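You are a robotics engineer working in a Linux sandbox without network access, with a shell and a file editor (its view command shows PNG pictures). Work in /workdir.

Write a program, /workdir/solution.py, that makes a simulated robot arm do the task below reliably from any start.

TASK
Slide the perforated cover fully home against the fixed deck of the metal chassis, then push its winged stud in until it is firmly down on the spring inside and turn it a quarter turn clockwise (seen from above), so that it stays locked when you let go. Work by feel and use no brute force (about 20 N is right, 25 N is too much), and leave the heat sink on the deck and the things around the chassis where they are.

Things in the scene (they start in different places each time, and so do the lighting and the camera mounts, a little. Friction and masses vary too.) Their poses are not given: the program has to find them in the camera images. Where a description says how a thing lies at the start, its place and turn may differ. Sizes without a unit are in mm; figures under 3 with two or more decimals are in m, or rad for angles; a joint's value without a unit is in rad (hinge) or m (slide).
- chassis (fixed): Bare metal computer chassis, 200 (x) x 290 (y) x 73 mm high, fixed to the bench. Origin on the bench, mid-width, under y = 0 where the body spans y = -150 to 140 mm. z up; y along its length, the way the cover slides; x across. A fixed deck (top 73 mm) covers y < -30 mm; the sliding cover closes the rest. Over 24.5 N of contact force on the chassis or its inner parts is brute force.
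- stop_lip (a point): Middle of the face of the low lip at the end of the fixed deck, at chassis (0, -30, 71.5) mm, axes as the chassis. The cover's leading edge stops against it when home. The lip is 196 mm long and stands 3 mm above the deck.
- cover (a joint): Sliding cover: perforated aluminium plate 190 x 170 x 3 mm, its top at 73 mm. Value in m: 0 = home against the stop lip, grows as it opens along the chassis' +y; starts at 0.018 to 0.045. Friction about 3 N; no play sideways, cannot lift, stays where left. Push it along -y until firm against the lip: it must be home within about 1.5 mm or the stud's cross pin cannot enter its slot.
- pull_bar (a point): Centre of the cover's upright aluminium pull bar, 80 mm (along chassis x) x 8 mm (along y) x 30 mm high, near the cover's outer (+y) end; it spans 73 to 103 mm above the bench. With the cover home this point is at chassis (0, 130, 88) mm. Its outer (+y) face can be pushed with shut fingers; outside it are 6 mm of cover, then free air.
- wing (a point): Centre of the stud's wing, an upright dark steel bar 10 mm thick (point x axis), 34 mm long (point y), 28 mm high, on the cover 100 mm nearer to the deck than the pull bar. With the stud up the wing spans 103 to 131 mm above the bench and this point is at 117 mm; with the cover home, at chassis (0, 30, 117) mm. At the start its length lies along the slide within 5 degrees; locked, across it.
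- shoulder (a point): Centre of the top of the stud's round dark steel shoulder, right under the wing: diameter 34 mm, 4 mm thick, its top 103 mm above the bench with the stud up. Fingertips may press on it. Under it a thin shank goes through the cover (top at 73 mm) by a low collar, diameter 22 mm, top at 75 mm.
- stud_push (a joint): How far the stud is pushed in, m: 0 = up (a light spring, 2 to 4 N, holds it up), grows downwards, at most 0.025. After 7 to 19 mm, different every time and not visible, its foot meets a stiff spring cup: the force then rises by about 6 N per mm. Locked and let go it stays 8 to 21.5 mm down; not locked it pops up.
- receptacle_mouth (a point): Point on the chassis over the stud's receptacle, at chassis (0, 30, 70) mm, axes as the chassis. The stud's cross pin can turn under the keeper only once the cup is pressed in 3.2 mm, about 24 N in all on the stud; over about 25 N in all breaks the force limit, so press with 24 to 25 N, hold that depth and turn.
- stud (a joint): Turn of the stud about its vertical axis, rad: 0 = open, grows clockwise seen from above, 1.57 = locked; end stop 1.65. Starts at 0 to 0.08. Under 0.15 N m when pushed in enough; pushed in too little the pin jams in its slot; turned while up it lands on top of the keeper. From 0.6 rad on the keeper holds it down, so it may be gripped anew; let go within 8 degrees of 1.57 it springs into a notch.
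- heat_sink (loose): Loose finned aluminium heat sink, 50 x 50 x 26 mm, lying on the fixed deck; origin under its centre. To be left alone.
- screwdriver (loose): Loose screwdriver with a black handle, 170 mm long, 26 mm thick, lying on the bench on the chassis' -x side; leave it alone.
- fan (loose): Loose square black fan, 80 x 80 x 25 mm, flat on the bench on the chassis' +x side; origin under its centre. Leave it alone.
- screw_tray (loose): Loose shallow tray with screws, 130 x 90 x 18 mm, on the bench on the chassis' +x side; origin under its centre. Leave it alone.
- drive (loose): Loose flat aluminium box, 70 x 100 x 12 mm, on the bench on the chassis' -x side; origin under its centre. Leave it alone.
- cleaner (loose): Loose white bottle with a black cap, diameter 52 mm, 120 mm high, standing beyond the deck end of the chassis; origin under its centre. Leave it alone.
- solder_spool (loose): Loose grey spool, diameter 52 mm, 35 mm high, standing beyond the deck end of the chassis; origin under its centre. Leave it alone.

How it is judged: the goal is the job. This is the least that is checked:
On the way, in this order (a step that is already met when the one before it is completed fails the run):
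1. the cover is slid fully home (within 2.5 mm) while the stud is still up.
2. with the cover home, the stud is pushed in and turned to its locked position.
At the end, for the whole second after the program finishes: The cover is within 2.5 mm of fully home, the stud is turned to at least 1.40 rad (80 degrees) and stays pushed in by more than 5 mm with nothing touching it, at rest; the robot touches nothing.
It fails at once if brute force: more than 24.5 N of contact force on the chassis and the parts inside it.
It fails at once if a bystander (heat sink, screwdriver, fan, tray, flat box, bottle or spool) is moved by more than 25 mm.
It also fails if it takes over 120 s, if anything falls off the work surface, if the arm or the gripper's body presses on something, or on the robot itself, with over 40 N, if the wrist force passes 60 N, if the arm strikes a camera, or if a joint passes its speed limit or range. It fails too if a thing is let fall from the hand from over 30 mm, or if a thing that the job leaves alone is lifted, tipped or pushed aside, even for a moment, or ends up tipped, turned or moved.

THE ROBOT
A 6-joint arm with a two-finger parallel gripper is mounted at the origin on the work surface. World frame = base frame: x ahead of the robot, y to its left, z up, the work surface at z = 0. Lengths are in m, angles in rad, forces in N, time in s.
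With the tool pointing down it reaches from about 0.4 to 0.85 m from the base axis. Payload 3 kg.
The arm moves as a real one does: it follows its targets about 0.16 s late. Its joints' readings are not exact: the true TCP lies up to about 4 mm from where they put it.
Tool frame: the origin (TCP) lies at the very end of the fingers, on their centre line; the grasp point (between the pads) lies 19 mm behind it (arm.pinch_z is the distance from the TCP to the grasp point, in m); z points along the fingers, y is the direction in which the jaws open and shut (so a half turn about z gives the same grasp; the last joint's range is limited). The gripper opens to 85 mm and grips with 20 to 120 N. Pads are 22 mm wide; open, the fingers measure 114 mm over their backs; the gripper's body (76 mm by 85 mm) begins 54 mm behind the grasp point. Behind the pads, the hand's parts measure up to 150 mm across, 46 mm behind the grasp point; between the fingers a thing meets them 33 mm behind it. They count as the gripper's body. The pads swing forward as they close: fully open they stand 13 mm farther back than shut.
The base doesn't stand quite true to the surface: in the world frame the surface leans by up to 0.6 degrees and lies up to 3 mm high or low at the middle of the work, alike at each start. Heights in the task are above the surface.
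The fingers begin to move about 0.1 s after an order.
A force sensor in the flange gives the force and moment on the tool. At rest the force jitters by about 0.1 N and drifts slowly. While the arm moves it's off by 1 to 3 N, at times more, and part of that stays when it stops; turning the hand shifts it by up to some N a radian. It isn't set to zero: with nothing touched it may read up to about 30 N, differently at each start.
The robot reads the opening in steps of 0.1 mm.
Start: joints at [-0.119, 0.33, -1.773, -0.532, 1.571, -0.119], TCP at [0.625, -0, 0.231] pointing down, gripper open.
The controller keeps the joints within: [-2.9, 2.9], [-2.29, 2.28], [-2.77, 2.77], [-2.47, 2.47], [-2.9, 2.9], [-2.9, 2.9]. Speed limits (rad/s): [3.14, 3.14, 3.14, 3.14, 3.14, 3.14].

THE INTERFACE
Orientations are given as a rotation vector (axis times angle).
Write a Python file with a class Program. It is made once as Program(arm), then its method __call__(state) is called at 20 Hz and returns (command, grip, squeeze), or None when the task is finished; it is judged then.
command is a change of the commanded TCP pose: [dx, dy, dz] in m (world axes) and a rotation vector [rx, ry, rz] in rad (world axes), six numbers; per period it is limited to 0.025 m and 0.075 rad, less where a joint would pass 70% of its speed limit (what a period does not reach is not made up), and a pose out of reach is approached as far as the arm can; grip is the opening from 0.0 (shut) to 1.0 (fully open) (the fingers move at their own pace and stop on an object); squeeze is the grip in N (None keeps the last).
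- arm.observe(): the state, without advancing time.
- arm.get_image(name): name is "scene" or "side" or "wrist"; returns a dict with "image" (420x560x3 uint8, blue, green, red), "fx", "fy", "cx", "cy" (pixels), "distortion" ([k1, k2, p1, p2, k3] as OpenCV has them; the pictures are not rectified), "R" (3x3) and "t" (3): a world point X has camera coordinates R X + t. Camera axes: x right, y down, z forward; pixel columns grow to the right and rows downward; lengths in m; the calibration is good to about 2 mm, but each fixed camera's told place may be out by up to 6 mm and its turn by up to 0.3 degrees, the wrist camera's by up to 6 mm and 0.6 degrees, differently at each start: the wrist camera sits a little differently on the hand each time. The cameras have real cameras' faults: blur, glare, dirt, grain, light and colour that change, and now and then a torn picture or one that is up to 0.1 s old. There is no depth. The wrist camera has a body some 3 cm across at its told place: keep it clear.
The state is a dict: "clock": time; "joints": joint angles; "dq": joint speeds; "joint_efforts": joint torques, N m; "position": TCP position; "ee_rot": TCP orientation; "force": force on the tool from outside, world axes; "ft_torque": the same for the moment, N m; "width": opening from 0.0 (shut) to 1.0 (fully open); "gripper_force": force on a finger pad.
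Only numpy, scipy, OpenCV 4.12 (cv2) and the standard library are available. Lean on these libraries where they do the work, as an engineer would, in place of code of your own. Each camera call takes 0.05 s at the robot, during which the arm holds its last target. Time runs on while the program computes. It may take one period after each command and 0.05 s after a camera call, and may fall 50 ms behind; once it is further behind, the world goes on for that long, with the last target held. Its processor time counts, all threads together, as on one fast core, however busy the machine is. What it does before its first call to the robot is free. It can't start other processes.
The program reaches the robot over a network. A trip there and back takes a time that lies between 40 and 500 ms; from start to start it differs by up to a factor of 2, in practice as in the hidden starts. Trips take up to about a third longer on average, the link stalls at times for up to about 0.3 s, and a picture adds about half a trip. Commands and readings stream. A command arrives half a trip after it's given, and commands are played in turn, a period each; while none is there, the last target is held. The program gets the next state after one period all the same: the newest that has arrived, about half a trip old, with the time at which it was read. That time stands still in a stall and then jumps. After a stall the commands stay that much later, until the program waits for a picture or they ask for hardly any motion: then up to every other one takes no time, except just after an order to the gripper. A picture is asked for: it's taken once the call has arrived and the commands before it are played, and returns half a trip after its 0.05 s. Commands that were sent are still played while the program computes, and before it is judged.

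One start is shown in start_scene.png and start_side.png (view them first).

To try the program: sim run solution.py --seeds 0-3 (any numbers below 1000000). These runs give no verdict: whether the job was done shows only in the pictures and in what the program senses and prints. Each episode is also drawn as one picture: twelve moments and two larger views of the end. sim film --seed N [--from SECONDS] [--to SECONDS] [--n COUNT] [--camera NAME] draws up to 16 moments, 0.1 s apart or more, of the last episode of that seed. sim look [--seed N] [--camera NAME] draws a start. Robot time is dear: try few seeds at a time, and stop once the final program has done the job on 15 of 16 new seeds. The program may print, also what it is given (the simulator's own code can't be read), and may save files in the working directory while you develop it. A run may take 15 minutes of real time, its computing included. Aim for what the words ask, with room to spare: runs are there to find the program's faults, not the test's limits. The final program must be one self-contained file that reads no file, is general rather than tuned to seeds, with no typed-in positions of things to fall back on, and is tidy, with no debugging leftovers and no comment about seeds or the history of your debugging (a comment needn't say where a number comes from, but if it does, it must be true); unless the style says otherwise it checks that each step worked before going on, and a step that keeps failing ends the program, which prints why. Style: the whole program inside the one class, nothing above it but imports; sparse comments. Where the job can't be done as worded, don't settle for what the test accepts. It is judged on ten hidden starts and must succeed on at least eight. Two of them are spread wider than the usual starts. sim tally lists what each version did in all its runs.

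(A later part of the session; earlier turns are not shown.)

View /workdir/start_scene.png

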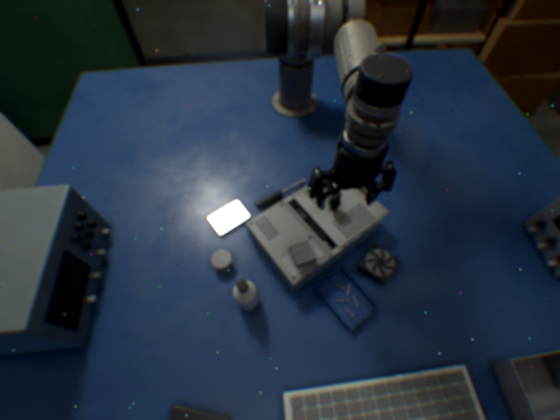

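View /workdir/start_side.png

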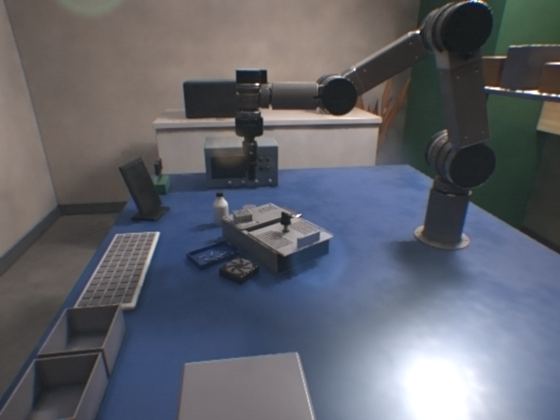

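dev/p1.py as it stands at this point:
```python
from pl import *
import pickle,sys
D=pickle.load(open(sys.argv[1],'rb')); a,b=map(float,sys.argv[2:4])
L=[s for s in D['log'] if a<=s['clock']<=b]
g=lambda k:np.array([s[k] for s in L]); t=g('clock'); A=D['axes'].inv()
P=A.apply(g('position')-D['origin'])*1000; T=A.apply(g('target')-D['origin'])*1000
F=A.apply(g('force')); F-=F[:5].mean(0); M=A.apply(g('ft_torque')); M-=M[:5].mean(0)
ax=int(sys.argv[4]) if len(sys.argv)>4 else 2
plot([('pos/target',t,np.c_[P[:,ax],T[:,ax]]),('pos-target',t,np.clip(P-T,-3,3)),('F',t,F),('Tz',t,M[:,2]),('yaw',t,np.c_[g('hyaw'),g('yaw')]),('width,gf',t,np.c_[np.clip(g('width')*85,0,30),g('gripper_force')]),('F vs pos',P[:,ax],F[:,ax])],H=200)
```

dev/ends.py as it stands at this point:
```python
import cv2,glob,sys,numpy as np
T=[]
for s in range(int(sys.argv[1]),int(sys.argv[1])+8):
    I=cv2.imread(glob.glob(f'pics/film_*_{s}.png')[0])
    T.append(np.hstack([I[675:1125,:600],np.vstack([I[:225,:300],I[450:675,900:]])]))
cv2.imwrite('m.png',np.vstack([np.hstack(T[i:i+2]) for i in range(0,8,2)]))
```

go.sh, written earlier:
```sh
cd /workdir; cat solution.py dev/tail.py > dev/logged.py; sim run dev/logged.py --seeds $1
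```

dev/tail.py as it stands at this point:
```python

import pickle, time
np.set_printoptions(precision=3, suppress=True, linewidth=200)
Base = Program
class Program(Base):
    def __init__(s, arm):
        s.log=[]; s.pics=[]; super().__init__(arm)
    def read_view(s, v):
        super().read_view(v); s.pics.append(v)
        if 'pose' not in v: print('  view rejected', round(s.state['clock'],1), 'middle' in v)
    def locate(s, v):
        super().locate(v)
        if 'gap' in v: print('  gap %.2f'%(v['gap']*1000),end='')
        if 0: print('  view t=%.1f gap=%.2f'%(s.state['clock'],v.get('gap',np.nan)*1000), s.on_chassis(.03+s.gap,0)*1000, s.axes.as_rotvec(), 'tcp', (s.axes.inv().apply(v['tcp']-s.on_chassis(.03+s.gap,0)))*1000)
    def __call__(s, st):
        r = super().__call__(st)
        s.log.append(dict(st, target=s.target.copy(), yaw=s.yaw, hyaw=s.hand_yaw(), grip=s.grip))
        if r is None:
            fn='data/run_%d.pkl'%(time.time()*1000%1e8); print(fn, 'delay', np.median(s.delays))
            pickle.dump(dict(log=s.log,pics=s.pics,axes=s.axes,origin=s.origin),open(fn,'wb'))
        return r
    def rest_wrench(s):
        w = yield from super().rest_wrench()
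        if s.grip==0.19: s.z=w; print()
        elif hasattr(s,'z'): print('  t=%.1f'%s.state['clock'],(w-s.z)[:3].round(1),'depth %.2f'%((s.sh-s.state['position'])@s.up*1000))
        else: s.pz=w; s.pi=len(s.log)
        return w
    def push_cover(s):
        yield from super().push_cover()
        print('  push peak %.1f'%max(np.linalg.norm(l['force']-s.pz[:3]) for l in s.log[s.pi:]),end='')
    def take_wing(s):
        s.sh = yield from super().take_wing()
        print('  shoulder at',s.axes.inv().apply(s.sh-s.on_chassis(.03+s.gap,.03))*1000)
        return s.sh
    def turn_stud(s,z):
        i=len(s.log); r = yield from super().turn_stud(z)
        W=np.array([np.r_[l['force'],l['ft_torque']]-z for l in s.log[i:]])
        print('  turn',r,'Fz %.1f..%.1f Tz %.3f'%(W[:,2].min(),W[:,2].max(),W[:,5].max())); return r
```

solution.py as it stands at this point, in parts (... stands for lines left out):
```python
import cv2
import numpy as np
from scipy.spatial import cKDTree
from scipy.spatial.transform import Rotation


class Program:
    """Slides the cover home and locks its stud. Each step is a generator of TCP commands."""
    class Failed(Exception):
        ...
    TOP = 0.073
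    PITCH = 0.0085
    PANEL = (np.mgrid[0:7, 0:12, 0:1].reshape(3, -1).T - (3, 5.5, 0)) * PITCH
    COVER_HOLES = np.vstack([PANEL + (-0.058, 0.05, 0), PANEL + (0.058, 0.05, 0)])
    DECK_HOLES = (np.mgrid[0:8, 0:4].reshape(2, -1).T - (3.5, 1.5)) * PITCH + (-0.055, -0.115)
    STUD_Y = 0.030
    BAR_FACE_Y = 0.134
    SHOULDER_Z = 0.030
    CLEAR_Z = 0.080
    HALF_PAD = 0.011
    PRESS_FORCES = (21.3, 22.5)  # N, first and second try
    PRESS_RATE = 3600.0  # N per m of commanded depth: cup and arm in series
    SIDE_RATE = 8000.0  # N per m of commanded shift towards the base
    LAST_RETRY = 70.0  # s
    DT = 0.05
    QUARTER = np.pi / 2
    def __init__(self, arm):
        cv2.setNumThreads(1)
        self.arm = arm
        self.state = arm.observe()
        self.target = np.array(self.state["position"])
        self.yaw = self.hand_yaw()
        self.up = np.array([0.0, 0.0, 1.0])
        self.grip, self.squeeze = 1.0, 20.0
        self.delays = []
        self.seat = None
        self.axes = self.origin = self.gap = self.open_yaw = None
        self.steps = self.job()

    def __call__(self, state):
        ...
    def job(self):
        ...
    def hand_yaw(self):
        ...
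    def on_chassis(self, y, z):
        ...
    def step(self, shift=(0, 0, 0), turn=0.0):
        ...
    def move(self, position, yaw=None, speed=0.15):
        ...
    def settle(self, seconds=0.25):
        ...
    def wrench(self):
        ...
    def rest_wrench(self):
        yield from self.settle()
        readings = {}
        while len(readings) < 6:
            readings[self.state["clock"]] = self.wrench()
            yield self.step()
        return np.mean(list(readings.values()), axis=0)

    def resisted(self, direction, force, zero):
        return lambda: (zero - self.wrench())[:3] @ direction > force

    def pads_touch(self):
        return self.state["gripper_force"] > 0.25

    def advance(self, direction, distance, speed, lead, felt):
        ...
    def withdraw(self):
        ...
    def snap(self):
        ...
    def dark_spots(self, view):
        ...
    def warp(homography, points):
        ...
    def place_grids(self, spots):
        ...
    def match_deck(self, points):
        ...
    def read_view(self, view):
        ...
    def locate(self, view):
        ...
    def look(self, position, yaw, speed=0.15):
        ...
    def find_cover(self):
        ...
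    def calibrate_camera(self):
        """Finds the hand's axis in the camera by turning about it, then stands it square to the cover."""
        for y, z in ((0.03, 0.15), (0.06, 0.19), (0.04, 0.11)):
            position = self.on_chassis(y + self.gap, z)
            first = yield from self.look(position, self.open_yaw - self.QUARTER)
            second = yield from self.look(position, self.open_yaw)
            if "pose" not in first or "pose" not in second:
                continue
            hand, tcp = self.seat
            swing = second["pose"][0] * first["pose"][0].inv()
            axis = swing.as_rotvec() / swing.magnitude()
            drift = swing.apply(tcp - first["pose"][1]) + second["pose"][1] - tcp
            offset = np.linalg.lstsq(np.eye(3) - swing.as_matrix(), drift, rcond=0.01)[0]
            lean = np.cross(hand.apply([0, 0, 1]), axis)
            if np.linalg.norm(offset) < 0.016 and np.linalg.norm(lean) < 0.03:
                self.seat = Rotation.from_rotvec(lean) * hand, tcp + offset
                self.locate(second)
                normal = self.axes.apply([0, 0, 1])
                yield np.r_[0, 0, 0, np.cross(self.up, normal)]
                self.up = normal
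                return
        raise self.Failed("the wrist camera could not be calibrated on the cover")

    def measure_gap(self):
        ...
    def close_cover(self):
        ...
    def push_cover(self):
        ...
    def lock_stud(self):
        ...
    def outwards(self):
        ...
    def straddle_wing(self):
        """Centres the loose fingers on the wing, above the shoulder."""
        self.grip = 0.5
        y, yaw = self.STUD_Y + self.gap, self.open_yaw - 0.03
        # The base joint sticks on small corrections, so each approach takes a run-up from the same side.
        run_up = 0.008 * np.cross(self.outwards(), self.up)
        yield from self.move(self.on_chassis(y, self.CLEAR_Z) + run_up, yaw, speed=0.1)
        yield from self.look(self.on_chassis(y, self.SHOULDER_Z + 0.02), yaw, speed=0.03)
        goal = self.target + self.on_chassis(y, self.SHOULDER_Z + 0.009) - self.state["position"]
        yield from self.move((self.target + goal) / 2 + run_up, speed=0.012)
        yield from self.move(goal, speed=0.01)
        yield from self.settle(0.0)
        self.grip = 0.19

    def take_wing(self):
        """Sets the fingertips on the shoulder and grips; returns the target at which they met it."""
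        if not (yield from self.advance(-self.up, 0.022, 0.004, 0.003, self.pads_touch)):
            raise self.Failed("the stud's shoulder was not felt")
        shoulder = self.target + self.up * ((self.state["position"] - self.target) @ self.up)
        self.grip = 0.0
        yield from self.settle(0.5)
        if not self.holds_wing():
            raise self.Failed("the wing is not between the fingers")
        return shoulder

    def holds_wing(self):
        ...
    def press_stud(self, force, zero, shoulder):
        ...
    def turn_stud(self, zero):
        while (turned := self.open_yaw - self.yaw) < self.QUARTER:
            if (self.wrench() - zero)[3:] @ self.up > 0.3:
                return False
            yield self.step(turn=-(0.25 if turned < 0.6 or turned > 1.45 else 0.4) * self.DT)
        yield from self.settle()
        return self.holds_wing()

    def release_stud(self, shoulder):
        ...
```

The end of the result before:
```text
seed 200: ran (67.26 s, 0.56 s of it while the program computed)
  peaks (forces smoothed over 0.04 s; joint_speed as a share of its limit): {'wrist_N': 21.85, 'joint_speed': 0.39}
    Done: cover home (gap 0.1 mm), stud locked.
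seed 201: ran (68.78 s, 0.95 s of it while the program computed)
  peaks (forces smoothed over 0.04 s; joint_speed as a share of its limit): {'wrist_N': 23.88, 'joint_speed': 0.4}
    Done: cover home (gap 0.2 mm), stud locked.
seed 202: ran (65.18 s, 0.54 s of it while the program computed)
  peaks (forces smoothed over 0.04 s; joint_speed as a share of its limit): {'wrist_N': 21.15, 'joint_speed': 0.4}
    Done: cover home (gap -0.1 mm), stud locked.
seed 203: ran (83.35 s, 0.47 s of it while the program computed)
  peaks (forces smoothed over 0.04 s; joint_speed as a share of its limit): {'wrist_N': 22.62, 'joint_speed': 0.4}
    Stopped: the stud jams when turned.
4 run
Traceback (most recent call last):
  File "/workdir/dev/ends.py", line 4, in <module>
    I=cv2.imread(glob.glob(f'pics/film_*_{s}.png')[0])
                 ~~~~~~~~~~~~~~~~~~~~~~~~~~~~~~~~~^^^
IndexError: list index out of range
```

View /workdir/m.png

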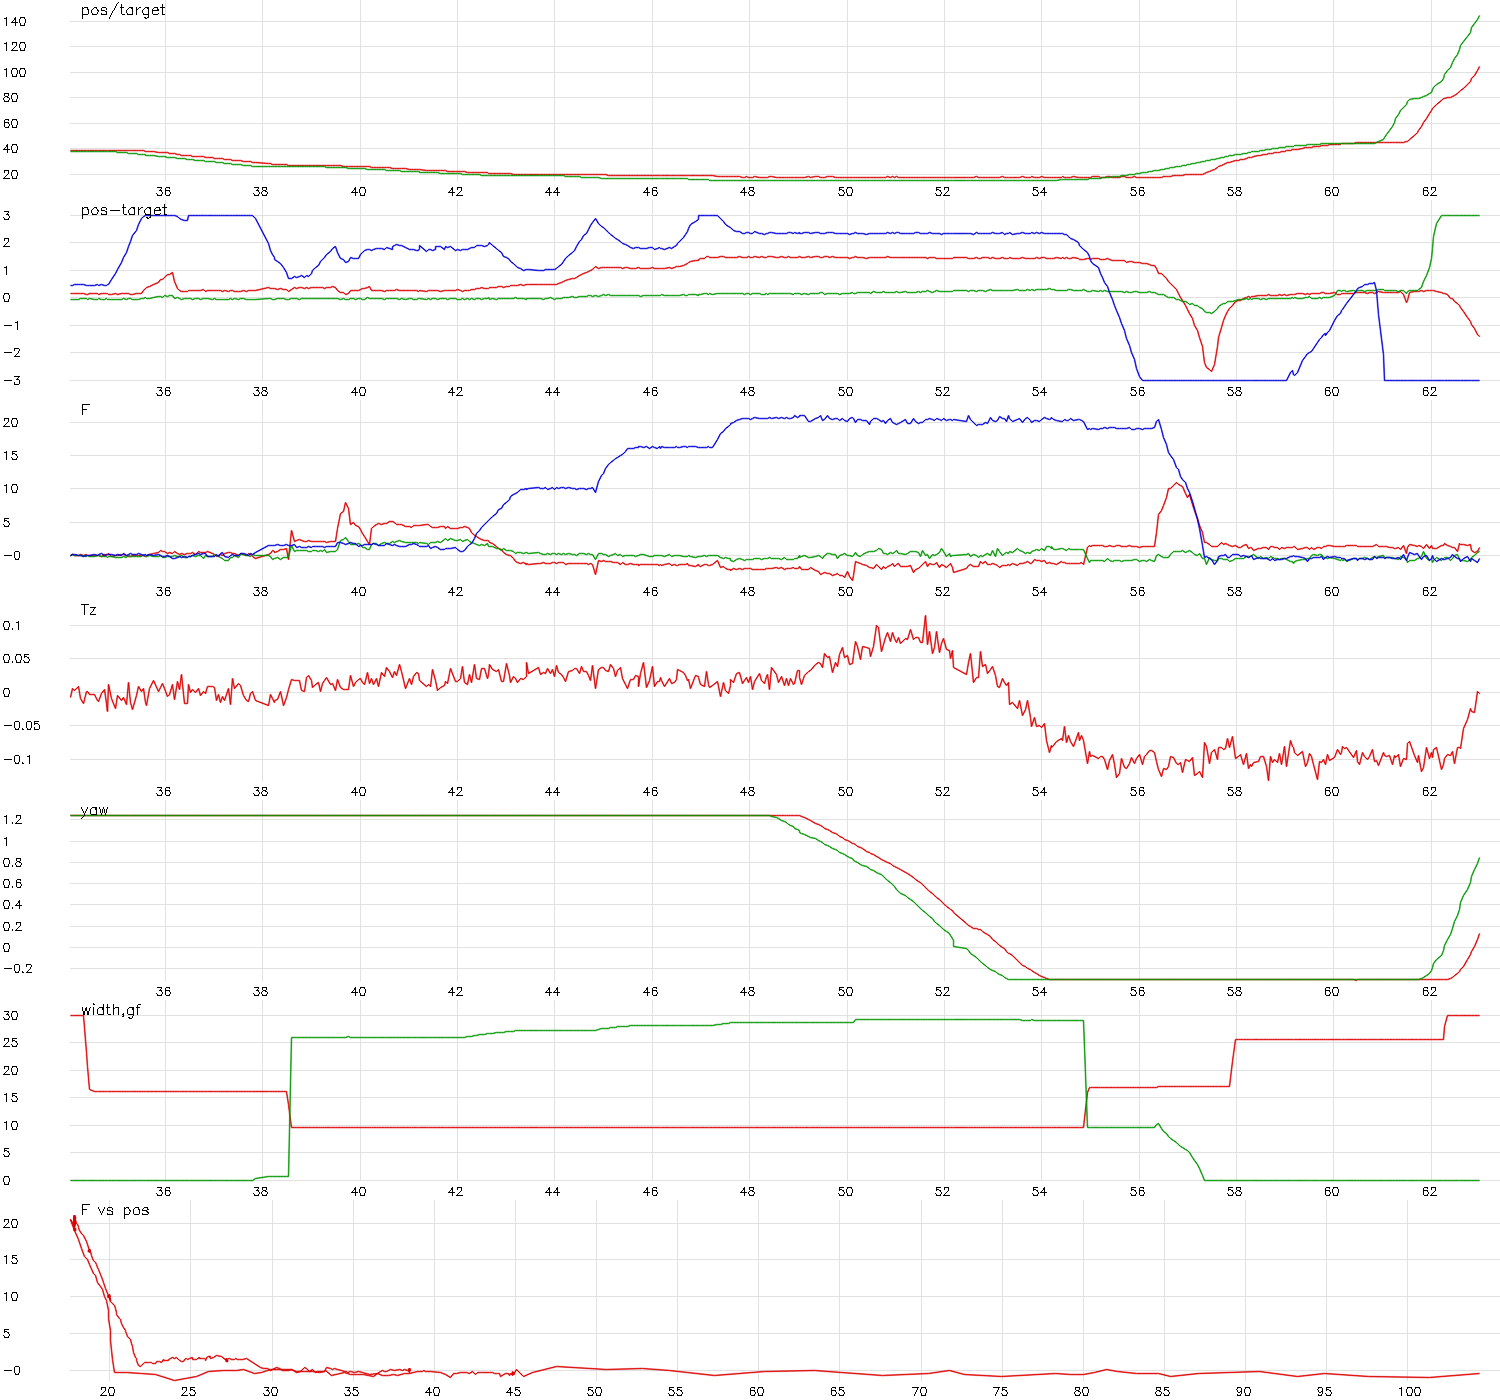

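```bash
cd /workdir; bash dev/go.sh 201; python3 dev/p1.py $(ls -t data/run_* | head -1) 12 64; cp m.png m2.png; bash dev/go.sh 203; python3 dev/p1.py $(ls -t data/run_* | head -1) 2 83
```

View /workdir/m.png

View /workdir/m2.png

```text
seed 201: ran (68.78 s, 0.95 s of it while the program computed)
  peaks (forces smoothed over 0.04 s; joint_speed as a share of its limit): {'wrist_N': 23.88, 'joint_speed': 0.4}
  printed:
      gap 23.84  gap 23.86  push peak 9.5  gap 0.16
      shoulder at [-0.229  0.132  3.725]
      t=45.3 [-0.4  2.5  9.8] depth 11.47
      t=47.8 [-0.3  1.9 15.7] depth 12.76
      t=49.8 [-1.   2.  20.6] depth 13.80
      turn True Fz 19.7..22.1 Tz 0.121
      gap 0.21Done: cover home (gap 0.2 mm), stud locked.
    data/run_17868117.pkl delay 0.625
seed 201 drawn, picture: /workdir/pics/film_36_201.png
1 run
seed 203: ran (83.28 s, 0.54 s of it while the program computed)
  peaks (forces smoothed over 0.04 s; joint_speed as a share of its limit): {'wrist_N': 23.89, 'joint_speed': 0.4}
  printed:
      gap 37.45  gap 37.40  push peak 8.2  gap 0.06
      shoulder at [-0.284  0.195  6.824]
      t=43.4 [2.1 2.1 9.6] depth 10.77
      t=45.5 [ 0.9  1.1 16. ] depth 12.15
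      t=47.5 [-0.1  1.2 21.1] depth 13.17
      turn False Fz 20.4..21.9 Tz 0.275
    
      shoulder at [-0.259 -0.027  6.834]
      t=70.6 [1.7 2.3 9.2] depth 10.71
      t=72.8 [ 0.7  2.2 15.9] depth 12.08
      t=74.9 [-0.   2.8 22. ] depth 13.37
      turn False Fz 21.0..23.1 Tz 0.301
    Stopped: the stud jams when turned.
    data/run_17950882.pkl delay 0.5291499999999992
seed 203 drawn, picture: /workdir/pics/film_37_203.png
1 run
```

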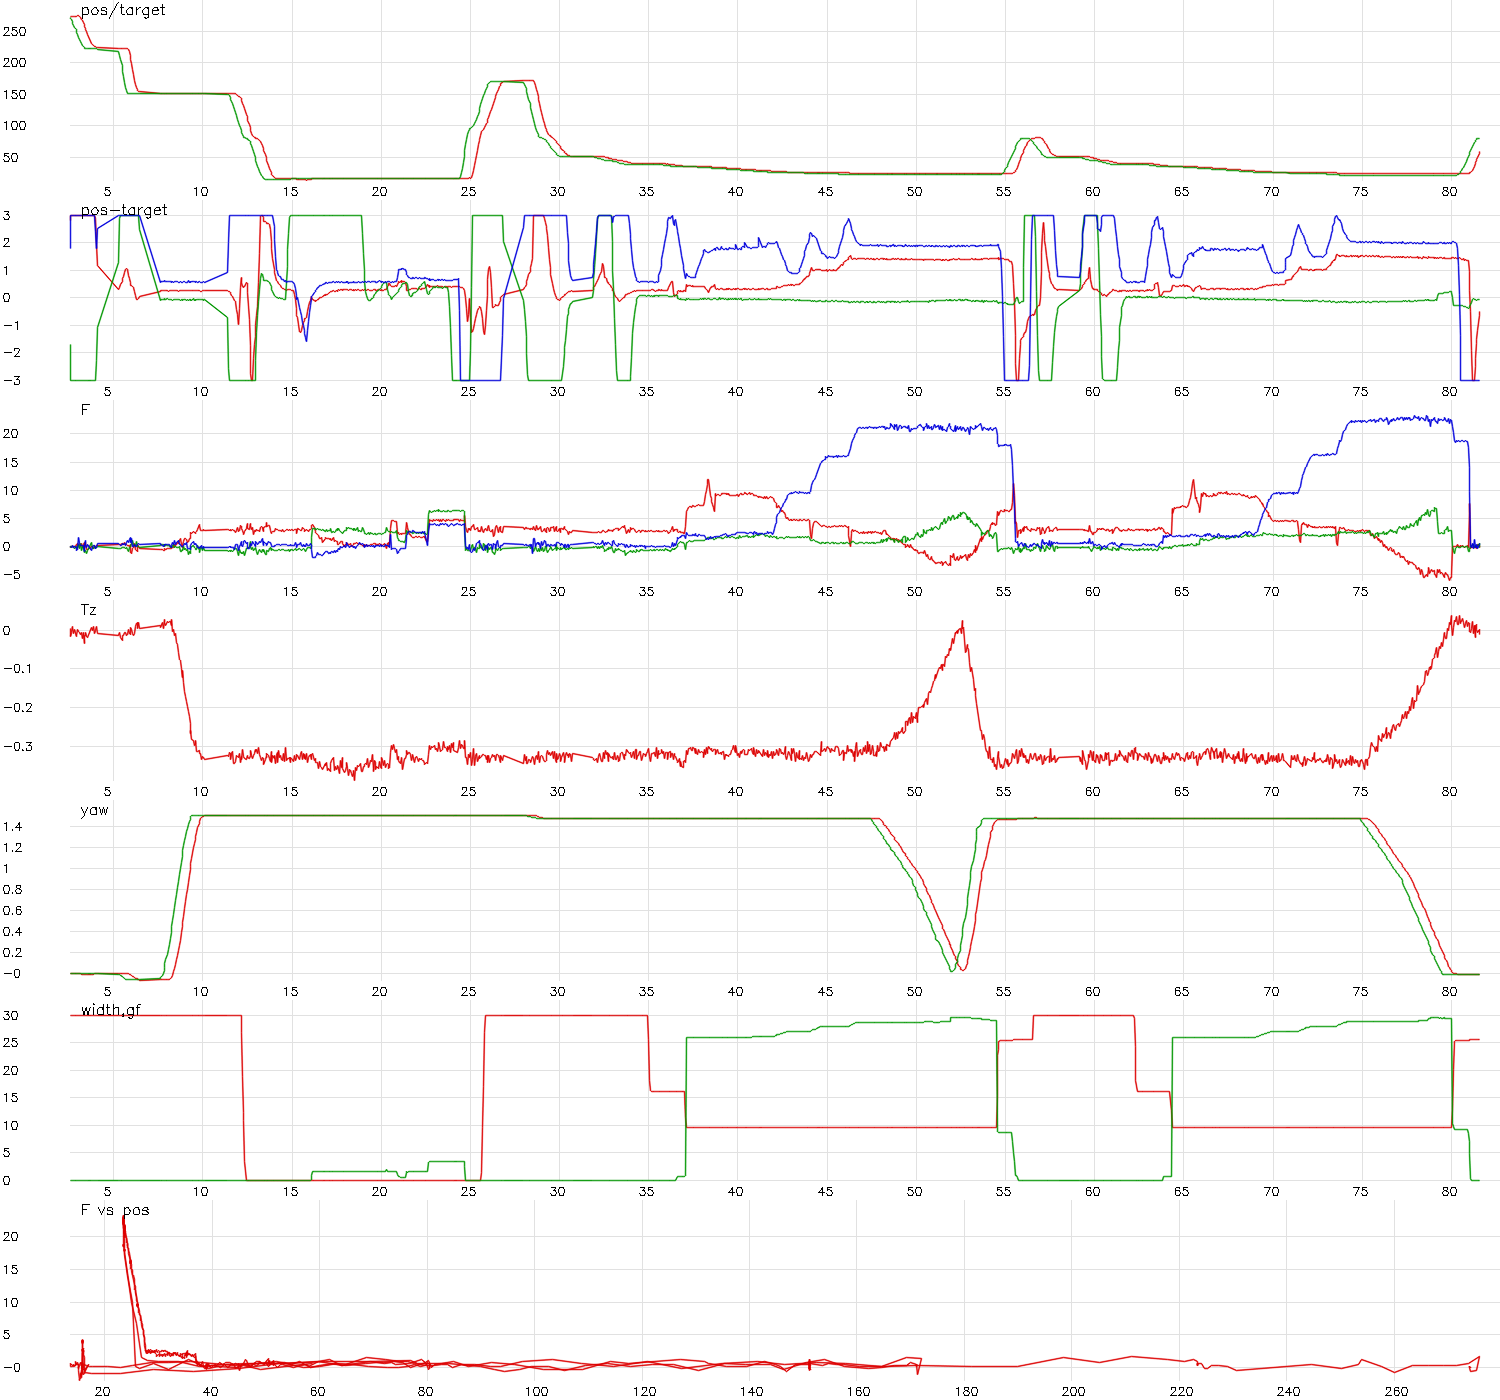

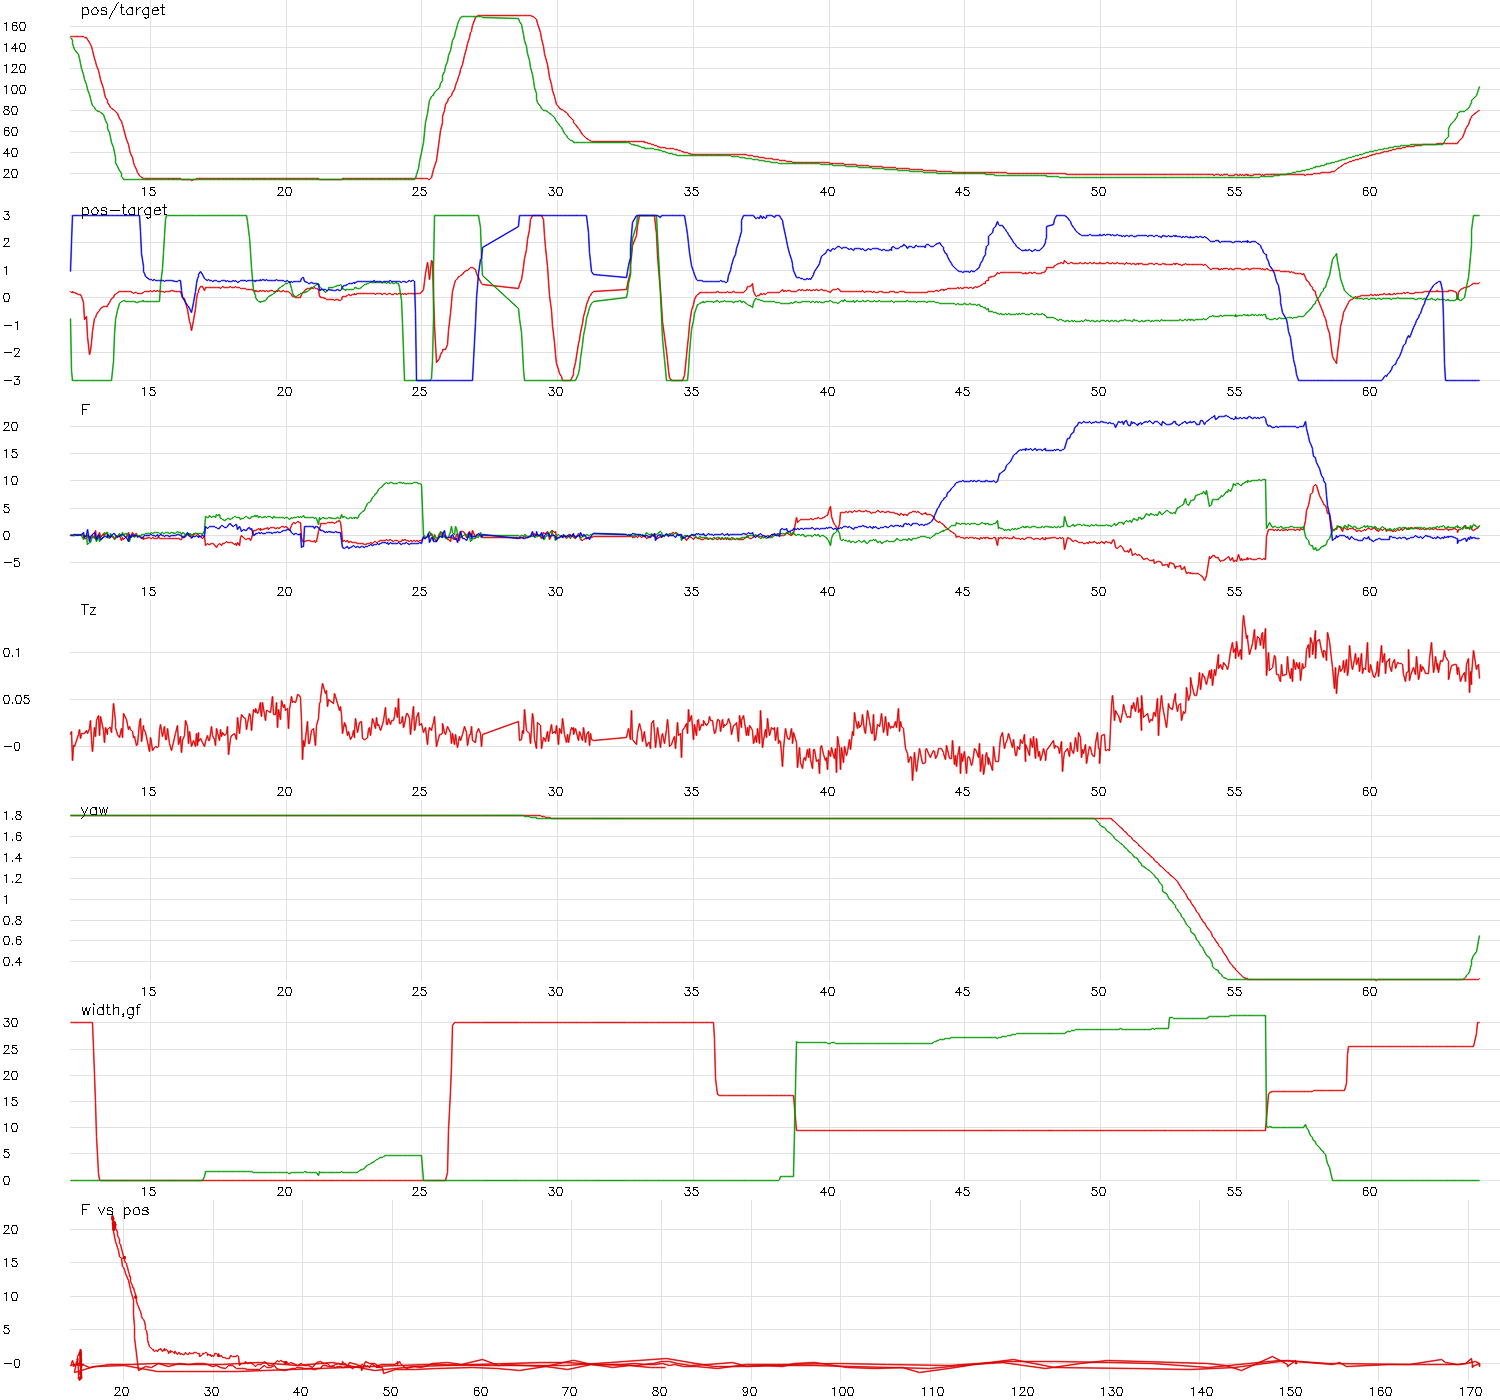

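```bash
cd /workdir; cat > dev/ecc.py <<'E'
import pickle,glob,numpy as np
from scipy.spatial.transform import Rotation
np.set_printoptions(precision=2,suppress=True,linewidth=200)
for f in sorted(glob.glob('data/run_1[57]*')+glob.glob('data/run_1499*')):
    D=pickle.load(open(f,'rb')); L=D['log']; g=lambda k:np.array([s[k] for s in L])
    F=D['axes'].inv().apply(g('force')); gf=g('gripper_force'); y=g('hyaw')
    a=np.argmax(gf>20); b=a+np.argmax(abs(y[a:]-y[a])>.01); c=b+np.argmax(gf[b:]<20); d=c+np.argmax(gf[c:]<.1)
    V=[v for v in D['pics'] if 'pose' in v]
    # eccentricity seen by each calibration frame pair
    out=[]
    for i in range(len(V)-1):
        if np.linalg.norm(V[i]['tcp']-V[i+1]['tcp'])<.002 and (V[i]['hand']*V[i+1]['hand'].inv()).magnitude()>1:
            out=[(V[i+1]['tcp']-V[i]['tcp'])*1000,(V[i+1]['hand'].apply([0,0,1])-V[i]['hand'].apply([0,0,1]))*1000,(V[i]['pose'][1]-V[i-1]['pose'][1])*1000]
    print(f[-12:],'start',F[b-8:b].mean(0)-F[a-60:a-45].mean(0),'end',F[c-8:c-2].mean(0)-F[d+20:d+30].mean(0),'fx',V[0]['fx'],*out)
E
python3 dev/ecc.py 2>/dev/null
```

```text
14991861.pkl start [-0.98  5.97 20.81] end [ 3.56  2.53 21.22] fx 430.5 [ 0.02 -0.01  0.02] [ 0.05  0.02 -0.  ] [ 0.01 -0.06 -0.35]
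14998182.pkl start [-0.23  8.37 19.99] end [ 4.51 11.16 24.85] fx 430.5 [-0.    0.02 -0.01] [-0.01  0.04  0.  ] [-0.01 -0.08 -0.28]
15387068.pkl start [-2.36 -1.55 19.97] end [ 6.75 -5.18 19.95] fx 430.5 [-0.   -0.02 -0.01] [-0.02  0.04  0.  ] [-0.09 -0.09 -0.68]
15387553.pkl start [-3.05  3.52 20.16] end [-4.49  4.27 19.75] fx 430.5 [-0.02 -0.02 -0.  ] [-0.03 -0.01 -0.  ] [-0.    0.09  0.14]
15465210.pkl start [-0.96  1.51 20.55] end [-4.18  1.54 21.28] fx 430.5 [ 0.01 -0.01  0.01] [ 0.03  0.01 -0.  ] [ 0.02 -0.04 -0.13]
15466778.pkl start [-1.26 -2.29 19.7 ] end [-7.73  0.9  20.1 ] fx 430.5 [ 0.   -0.01 -0.02] [-0.03  0.01 -0.  ] [-0.58 -0.09 -0.45]
17004725.pkl start [-2.26 -0.31 20.88] end [-1.2   0.91 20.67] fx 430.5 [-0.    0.06  0.01] [-0.    0.01  0.  ] [ 0.13 -0.12 -0.49]
17234692.pkl start [-2.23 -0.28 20.88] end [-2.35  1.17 20.88] fx 430.5 [-0.    0.06  0.01] [-0.    0.01  0.  ] [ 0.13 -0.12 -0.49]
17868117.pkl start [-0.69  2.34 20.58] end [-5.4   8.65 22.28] fx 430.5 [ 0.02 -0.03  0.03] [ 0.06 -0.07  0.  ] [ 0.14 -0.02 -0.85]
17950882.pkl start [-0.28  1.45 21.03] end [ 1.06  2.02 20.6 ] fx 430.5 [-0.03  0.01 -0.06] [-0.14  0.02 -0.  ] [-0.31 -0.03 -0.39]
```

```bash
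cd /workdir; python3 - <<'E'
s=open('solution.py').read()
def rep(a,b):
    global s
    assert s.count(a)==1,a
    s=s.replace(a,b)
rep('((0.03, 0.15), (0.06, 0.19), (0.04, 0.11))','((0.035, 0.10), (0.03, 0.15), (0.06, 0.19))')
rep('''            second = yield from self.look(position, self.open_yaw)
''','''            yield from self.record_free_turn()
            second = yield from self.look(position, self.open_yaw)
''')
rep('''        self.seat = None
''','''        self.seat = self.free_moments = None
''')
rep('''    def resisted(self''','''    def turned(self):
        return (self.open_yaw - self.hand_yaw() + np.pi) % (2 * np.pi) - np.pi

    def record_free_turn(self):
        """Turns to the open yaw in free air, noting how turning alone shifts the moment reading."""
        samples = []
        for command in chain(self.move(self.target, self.open_yaw), self.settle()):
            samples.append((self.turned(), self.state["ft_torque"][2]))
            yield command
        angles, moments = np.array(sorted(samples)).T
        self.free_moments = angles, moments - moments[:6].mean()

    def resisted(self''')
rep('import cv2\n','from itertools import chain\n\nimport cv2\n')
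rep('''            if (self.wrench() - zero)[3:] @ self.up > 0.3:
''','''            if (self.wrench() - zero)[5] - np.interp(self.turned(), *self.free_moments) > 0.25:
''')
rep('(turned := self.open_yaw - self.yaw)','(sent := self.open_yaw - self.yaw)')
rep('turned < 0.6 or turned > 1.45','sent < 0.6 or sent > 1.45')
rep('self.SHOULDER_Z + 0.02)','self.SHOULDER_Z + 0.023)')
rep('self.SHOULDER_Z + 0.009','self.SHOULDER_Z + 0.012')
rep('0.022, 0.004, 0.003','0.026, 0.004, 0.003')
open('solution.py','w').write(s)
t=open('dev/tail.py').read()
t=t.replace("W[:,5].max()))","max(w[5]-np.interp(s.open_yaw-l['hyaw'],*s.free_moments) for w,l in zip(W,s.log[i:]))))")
open('dev/tail.py','w').write(t)
E
bash dev/go.sh 201; bash dev/go.sh 203; sed -i "s/run_1\[57\]\*')+glob.glob('data\/run_1499\*')/run_1[89]*')/" dev/ecc.py; python3 dev/ecc.py
```

```text
seed 201: ran (70.01 s, 0.88 s of it while the program computed)
  peaks (forces smoothed over 0.04 s; joint_speed as a share of its limit): {'wrist_N': 22.66, 'joint_speed': 0.4}
  printed:
      gap 23.84  push peak 10.7  gap 0.15
      shoulder at [-0.258  0.107  3.697]
      t=46.6 [0.4 1.8 9.6] depth 11.32
      t=49.0 [ 0.3  2.3 14.9] depth 12.58
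      t=51.2 [-0.9  2.2 20.3] depth 13.75
      turn True Fz 19.7..21.4 Tz 0.058
      gap 0.17Done: cover home (gap 0.2 mm), stud locked.
    data/run_18431856.pkl delay 0.5999999999999996
seed 201 drawn, picture: /workdir/pics/film_38_201.png
1 run
seed 203: ran (68.46 s, 0.57 s of it while the program computed)
  peaks (forces smoothed over 0.04 s; joint_speed as a share of its limit): {'wrist_N': 22.13, 'joint_speed': 0.4}
  printed:
      gap 37.45  push peak 10.0  gap -0.06
      shoulder at [-0.266 -0.085  6.71 ]
      t=45.9 [-0.2 -2.2 10.9] depth 10.83
      t=48.0 [-1.1 -2.  16. ] depth 12.00
      t=50.1 [-2.  -1.8 20.9] depth 13.05
      turn True Fz 19.7..21.8 Tz 0.059
      gap 0.01Done: cover home (gap 0.0 mm), stud locked.
    data/run_18507467.pkl delay 0.5291499999999987
seed 203 drawn, picture: /workdir/pics/film_39_203.png
1 run
18431856.pkl start [-0.49  2.52 20.34] end [-4.99  8.28 20.66] fx 430.5 [ 0.02 -0.03  0.02] [ 0.05 -0.03  0.  ] [ 0.1  -0.01 -0.55]
18507467.pkl start [-2.   -1.77 20.81] end [-6.9   1.78 21.13] fx 430.5 [-0.01  0.   -0.01] [-0.02 -0.01  0.  ] [-0.25 -0.01 -0.29]
```

```bash
cd /workdir; for r in 300-303 304-307 308-311 312-315; do sim run solution.py --seeds $r | grep -v -e drawn -e printed: | tee out.txt; grep -q -e Stopped -e stopped out.txt && break; done; sim tally
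```

```text
seed 300: ran (99.03 s, 0.5 s of it while the program computed)
  peaks (forces smoothed over 0.04 s; joint_speed as a share of its limit): {'wrist_N': 21.28, 'joint_speed': 0.49}
    Done: cover home (gap -0.4 mm), stud locked.
seed 301: ran (65.42 s, 0.62 s of it while the program computed)
  peaks (forces smoothed over 0.04 s; joint_speed as a share of its limit): {'wrist_N': 22.27, 'joint_speed': 0.4}
    Done: cover home (gap -0.1 mm), stud locked.
seed 302: ran (69.24 s, 0.36 s of it while the program computed)
  peaks (forces smoothed over 0.04 s; joint_speed as a share of its limit): {'wrist_N': 20.85, 'joint_speed': 0.4}
    Done: cover home (gap 0.0 mm), stud locked.
seed 303: ran (103.38 s, 0.75 s of it while the program computed)
  peaks (forces smoothed over 0.04 s; joint_speed as a share of its limit): {'wrist_N': 20.94, 'joint_speed': 0.45}
    Done: cover home (gap 0.1 mm), stud locked.
4 run
seed 304: ran (65.33 s, 0.26 s of it while the program computed)
  peaks (forces smoothed over 0.04 s; joint_speed as a share of its limit): {'wrist_N': 21.34, 'joint_speed': 0.4}
    Done: cover home (gap 0.0 mm), stud locked.
seed 305: ran (67.98 s, 0.36 s of it while the program computed)
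  peaks (forces smoothed over 0.04 s; joint_speed as a share of its limit): {'wrist_N': 21.96, 'joint_speed': 0.4}
    Done: cover home (gap -0.1 mm), stud locked.
seed 306: ran (70.58 s, 0.21 s of it while the program computed)
  peaks (forces smoothed over 0.04 s; joint_speed as a share of its limit): {'wrist_N': 22.0, 'joint_speed': 0.4}
    Done: cover home (gap 0.1 mm), stud locked.
seed 307: ran (70.77 s, 0.32 s of it while the program computed)
  peaks (forces smoothed over 0.04 s; joint_speed as a share of its limit): {'wrist_N': 20.48, 'joint_speed': 0.4}
    Done: cover home (gap -0.3 mm), stud locked.
4 run
seed 308: ran (77.64 s, 0.71 s of it while the program computed)
  peaks (forces smoothed over 0.04 s; joint_speed as a share of its limit): {'wrist_N': 23.13, 'joint_speed': 0.39}
    Done: cover home (gap 0.2 mm), stud locked.
seed 309: ran (68.57 s, 0.39 s of it while the program computed)
  peaks (forces smoothed over 0.04 s; joint_speed as a share of its limit): {'wrist_N': 21.4, 'joint_speed': 0.4}
    Done: cover home (gap -0.1 mm), stud locked.
seed 310: ran (70.61 s, 0.3 s of it while the program computed)
  peaks (forces smoothed over 0.04 s; joint_speed as a share of its limit): {'wrist_N': 21.67, 'joint_speed': 0.4}
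    Done: cover home (gap 0.7 mm), stud locked.
seed 311: ran (72.39 s, 0.64 s of it while the program computed)
  peaks (forces smoothed over 0.04 s; joint_speed as a share of its limit): {'wrist_N': 20.44, 'joint_speed': 0.4}
    Done: cover home (gap 0.2 mm), stud locked.
4 run
seed 312: ran (69.1 s, 1.23 s of it while the program computed)
  peaks (forces smoothed over 0.04 s; joint_speed as a share of its limit): {'wrist_N': 20.47, 'joint_speed': 0.4}
    Done: cover home (gap -0.1 mm), stud locked.
seed 313: ran (76.35 s, 0.47 s of it while the program computed)
  peaks (forces smoothed over 0.04 s; joint_speed as a share of its limit): {'wrist_N': 21.92, 'joint_speed': 0.4}
    Done: cover home (gap -0.3 mm), stud locked.
seed 314: ran (74.74 s, 0.36 s of it while the program computed)
  peaks (forces smoothed over 0.04 s; joint_speed as a share of its limit): {'wrist_N': 21.99, 'joint_speed': 0.4}
    Done: cover home (gap -0.0 mm), stud locked.
seed 315: ran (70.19 s, 0.47 s of it while the program computed)
  peaks (forces smoothed over 0.04 s; joint_speed as a share of its limit): {'wrist_N': 20.52, 'joint_speed': 0.4}
    Done: cover home (gap -0.3 mm), stud locked.
4 run
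version 1, dev/survey.py: 2 runs, on seeds 0-1; peak wrist force 1 N, highest fall 0 mm, largest shift of a thing to be left alone 0 mm
version 2, dev/logged.py: 1 runs, on seeds 2; peak wrist force 27 N, highest fall 0 mm, largest shift of a thing to be left alone 0 mm
version 3, dev/e.py: 2 runs, on seeds 3-4; peak wrist force 24 N, highest fall 0 mm, largest shift of a thing to be left alone 0 mm
version 4, dev/logged.py: 4 runs, on seeds 0-1,5-6; peak wrist force 25 N, highest fall 0 mm, largest shift of a thing to be left alone 0 mm
version 5, dev/logged.py: 4 runs, on seeds 0-1,7-8; peak wrist force 22 N, highest fall 0 mm, largest shift of a thing to be left alone 0 mm
version 6, solution.py: 16 runs, on seeds 100-115; peak wrist force 33 N, highest fall 0 mm, largest shift of a thing to be left alone 0 mm
version 7, dev/logged.py: 1 runs, on seeds 112; peak wrist force 33 N, highest fall 0 mm, largest shift of a thing to be left alone 0 mm
version 8, dev/logged.py: 3 runs, on seeds 112,201,203; peak wrist force 24 N, highest fall 0 mm, largest shift of a thing to be left alone 0 mm
version 9, solution.py: 4 runs, on seeds 200-203; peak wrist force 24 N, highest fall 0 mm, largest shift of a thing to be left alone 0 mm
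version 10, dev/logged.py: 2 runs, on seeds 201,203; peak wrist force 23 N, highest fall 0 mm, largest shift of a thing to be left alone 0 mm
version 11, solution.py as it stands: 16 runs, on seeds 300-315; peak wrist force 23 N, highest fall 0 mm, largest shift of a thing to be left alone 0 mm
```

```bash
cd /workdir; python3 dev/ends.py 300; cp m.png m2.png; python3 dev/ends.py 308; a=$(sim film --seed 300 --from 3 --to 63 --n 16 --camera wrist | cut -d' ' -f2); b=$(sim film --seed 303 --from 3 --to 63 --n 16 --camera wrist | cut -d' ' -f2); python3 -c "
import cv2,numpy as np
cv2.imwrite('m3.png',np.vstack([cv2.imread('$a'),cv2.imread('$b')]))
cv2.imwrite('m.png',cv2.resize(np.hstack([cv2.imread('m2.png'),cv2.imread('m.png')]),None,fx=.6,fy=.6,interpolation=cv2.INTER_AREA))"
```

View /workdir/m.png

View /workdir/m3.png

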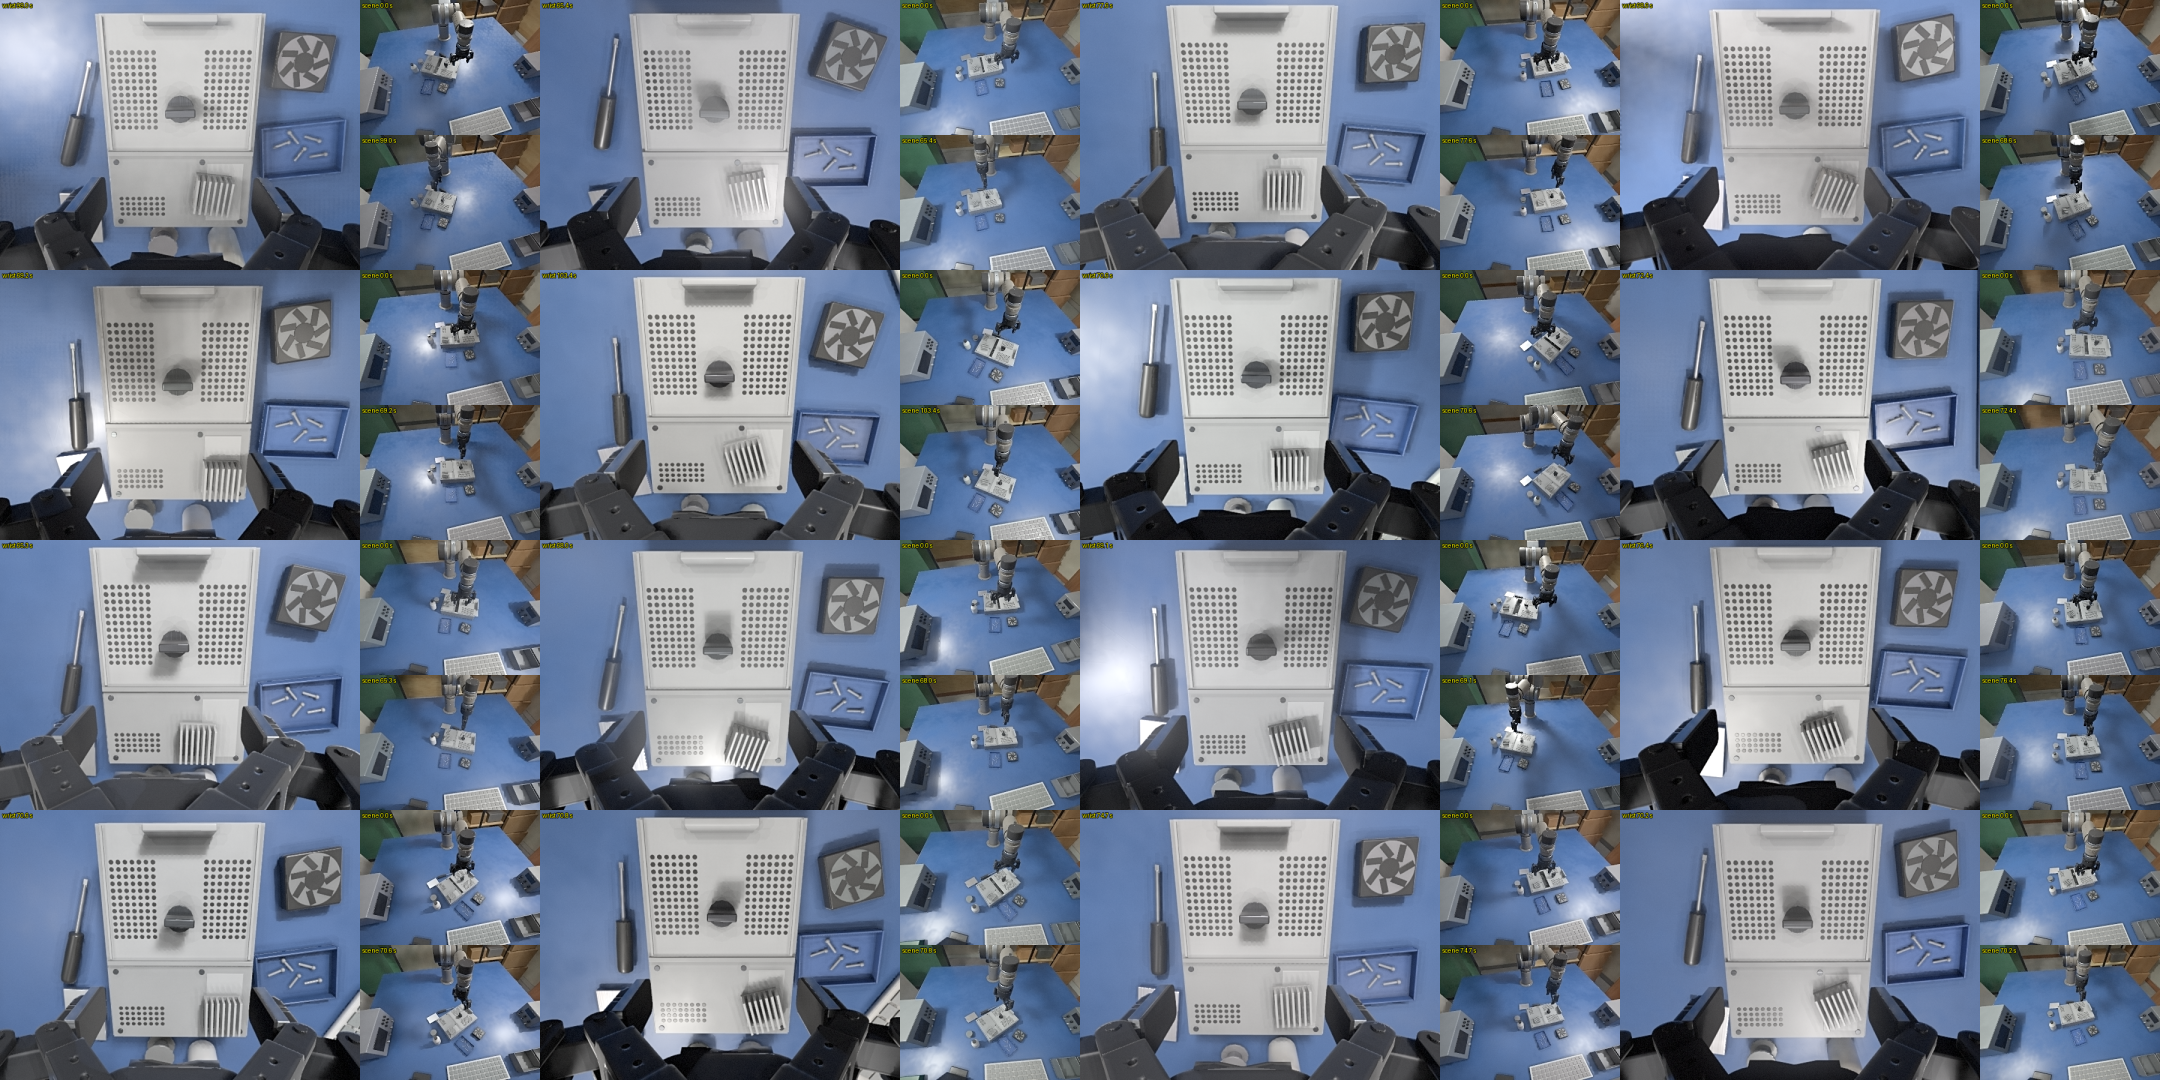

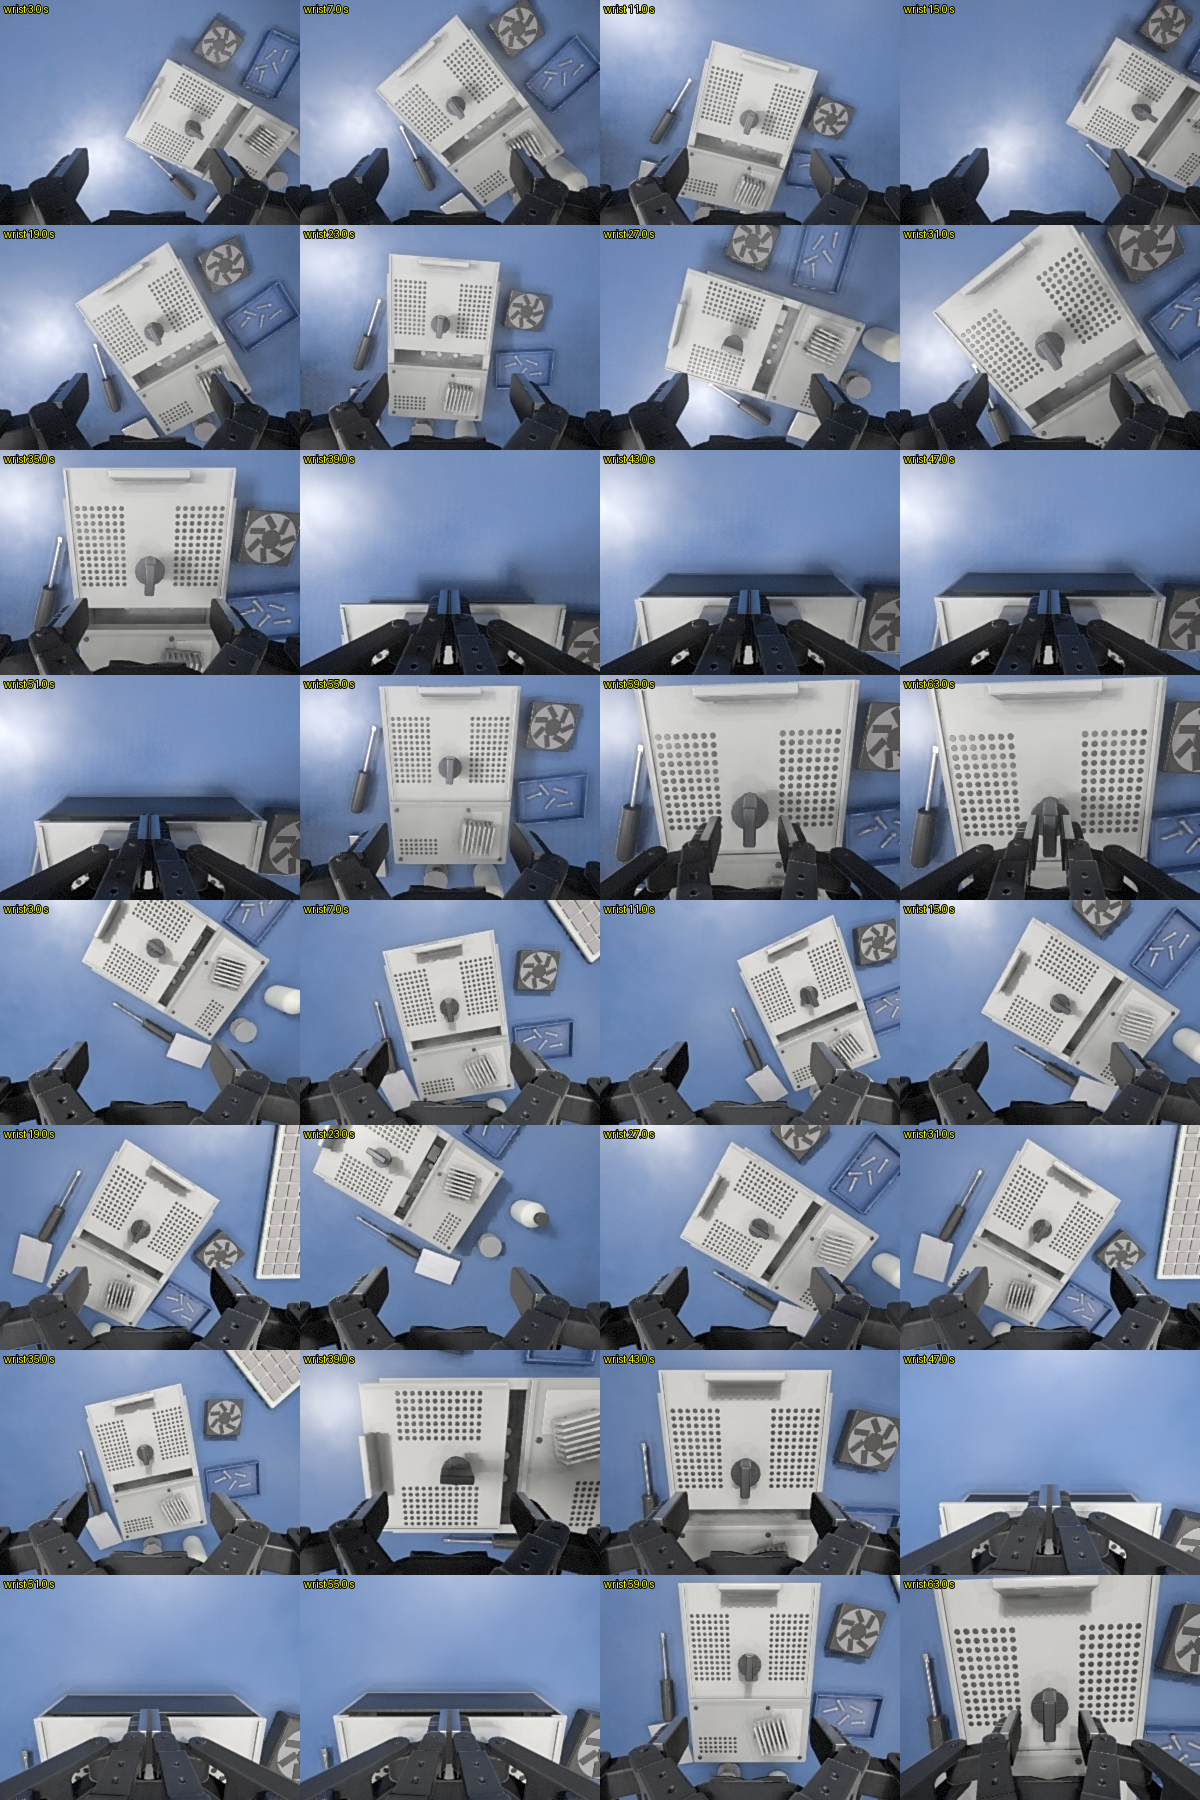

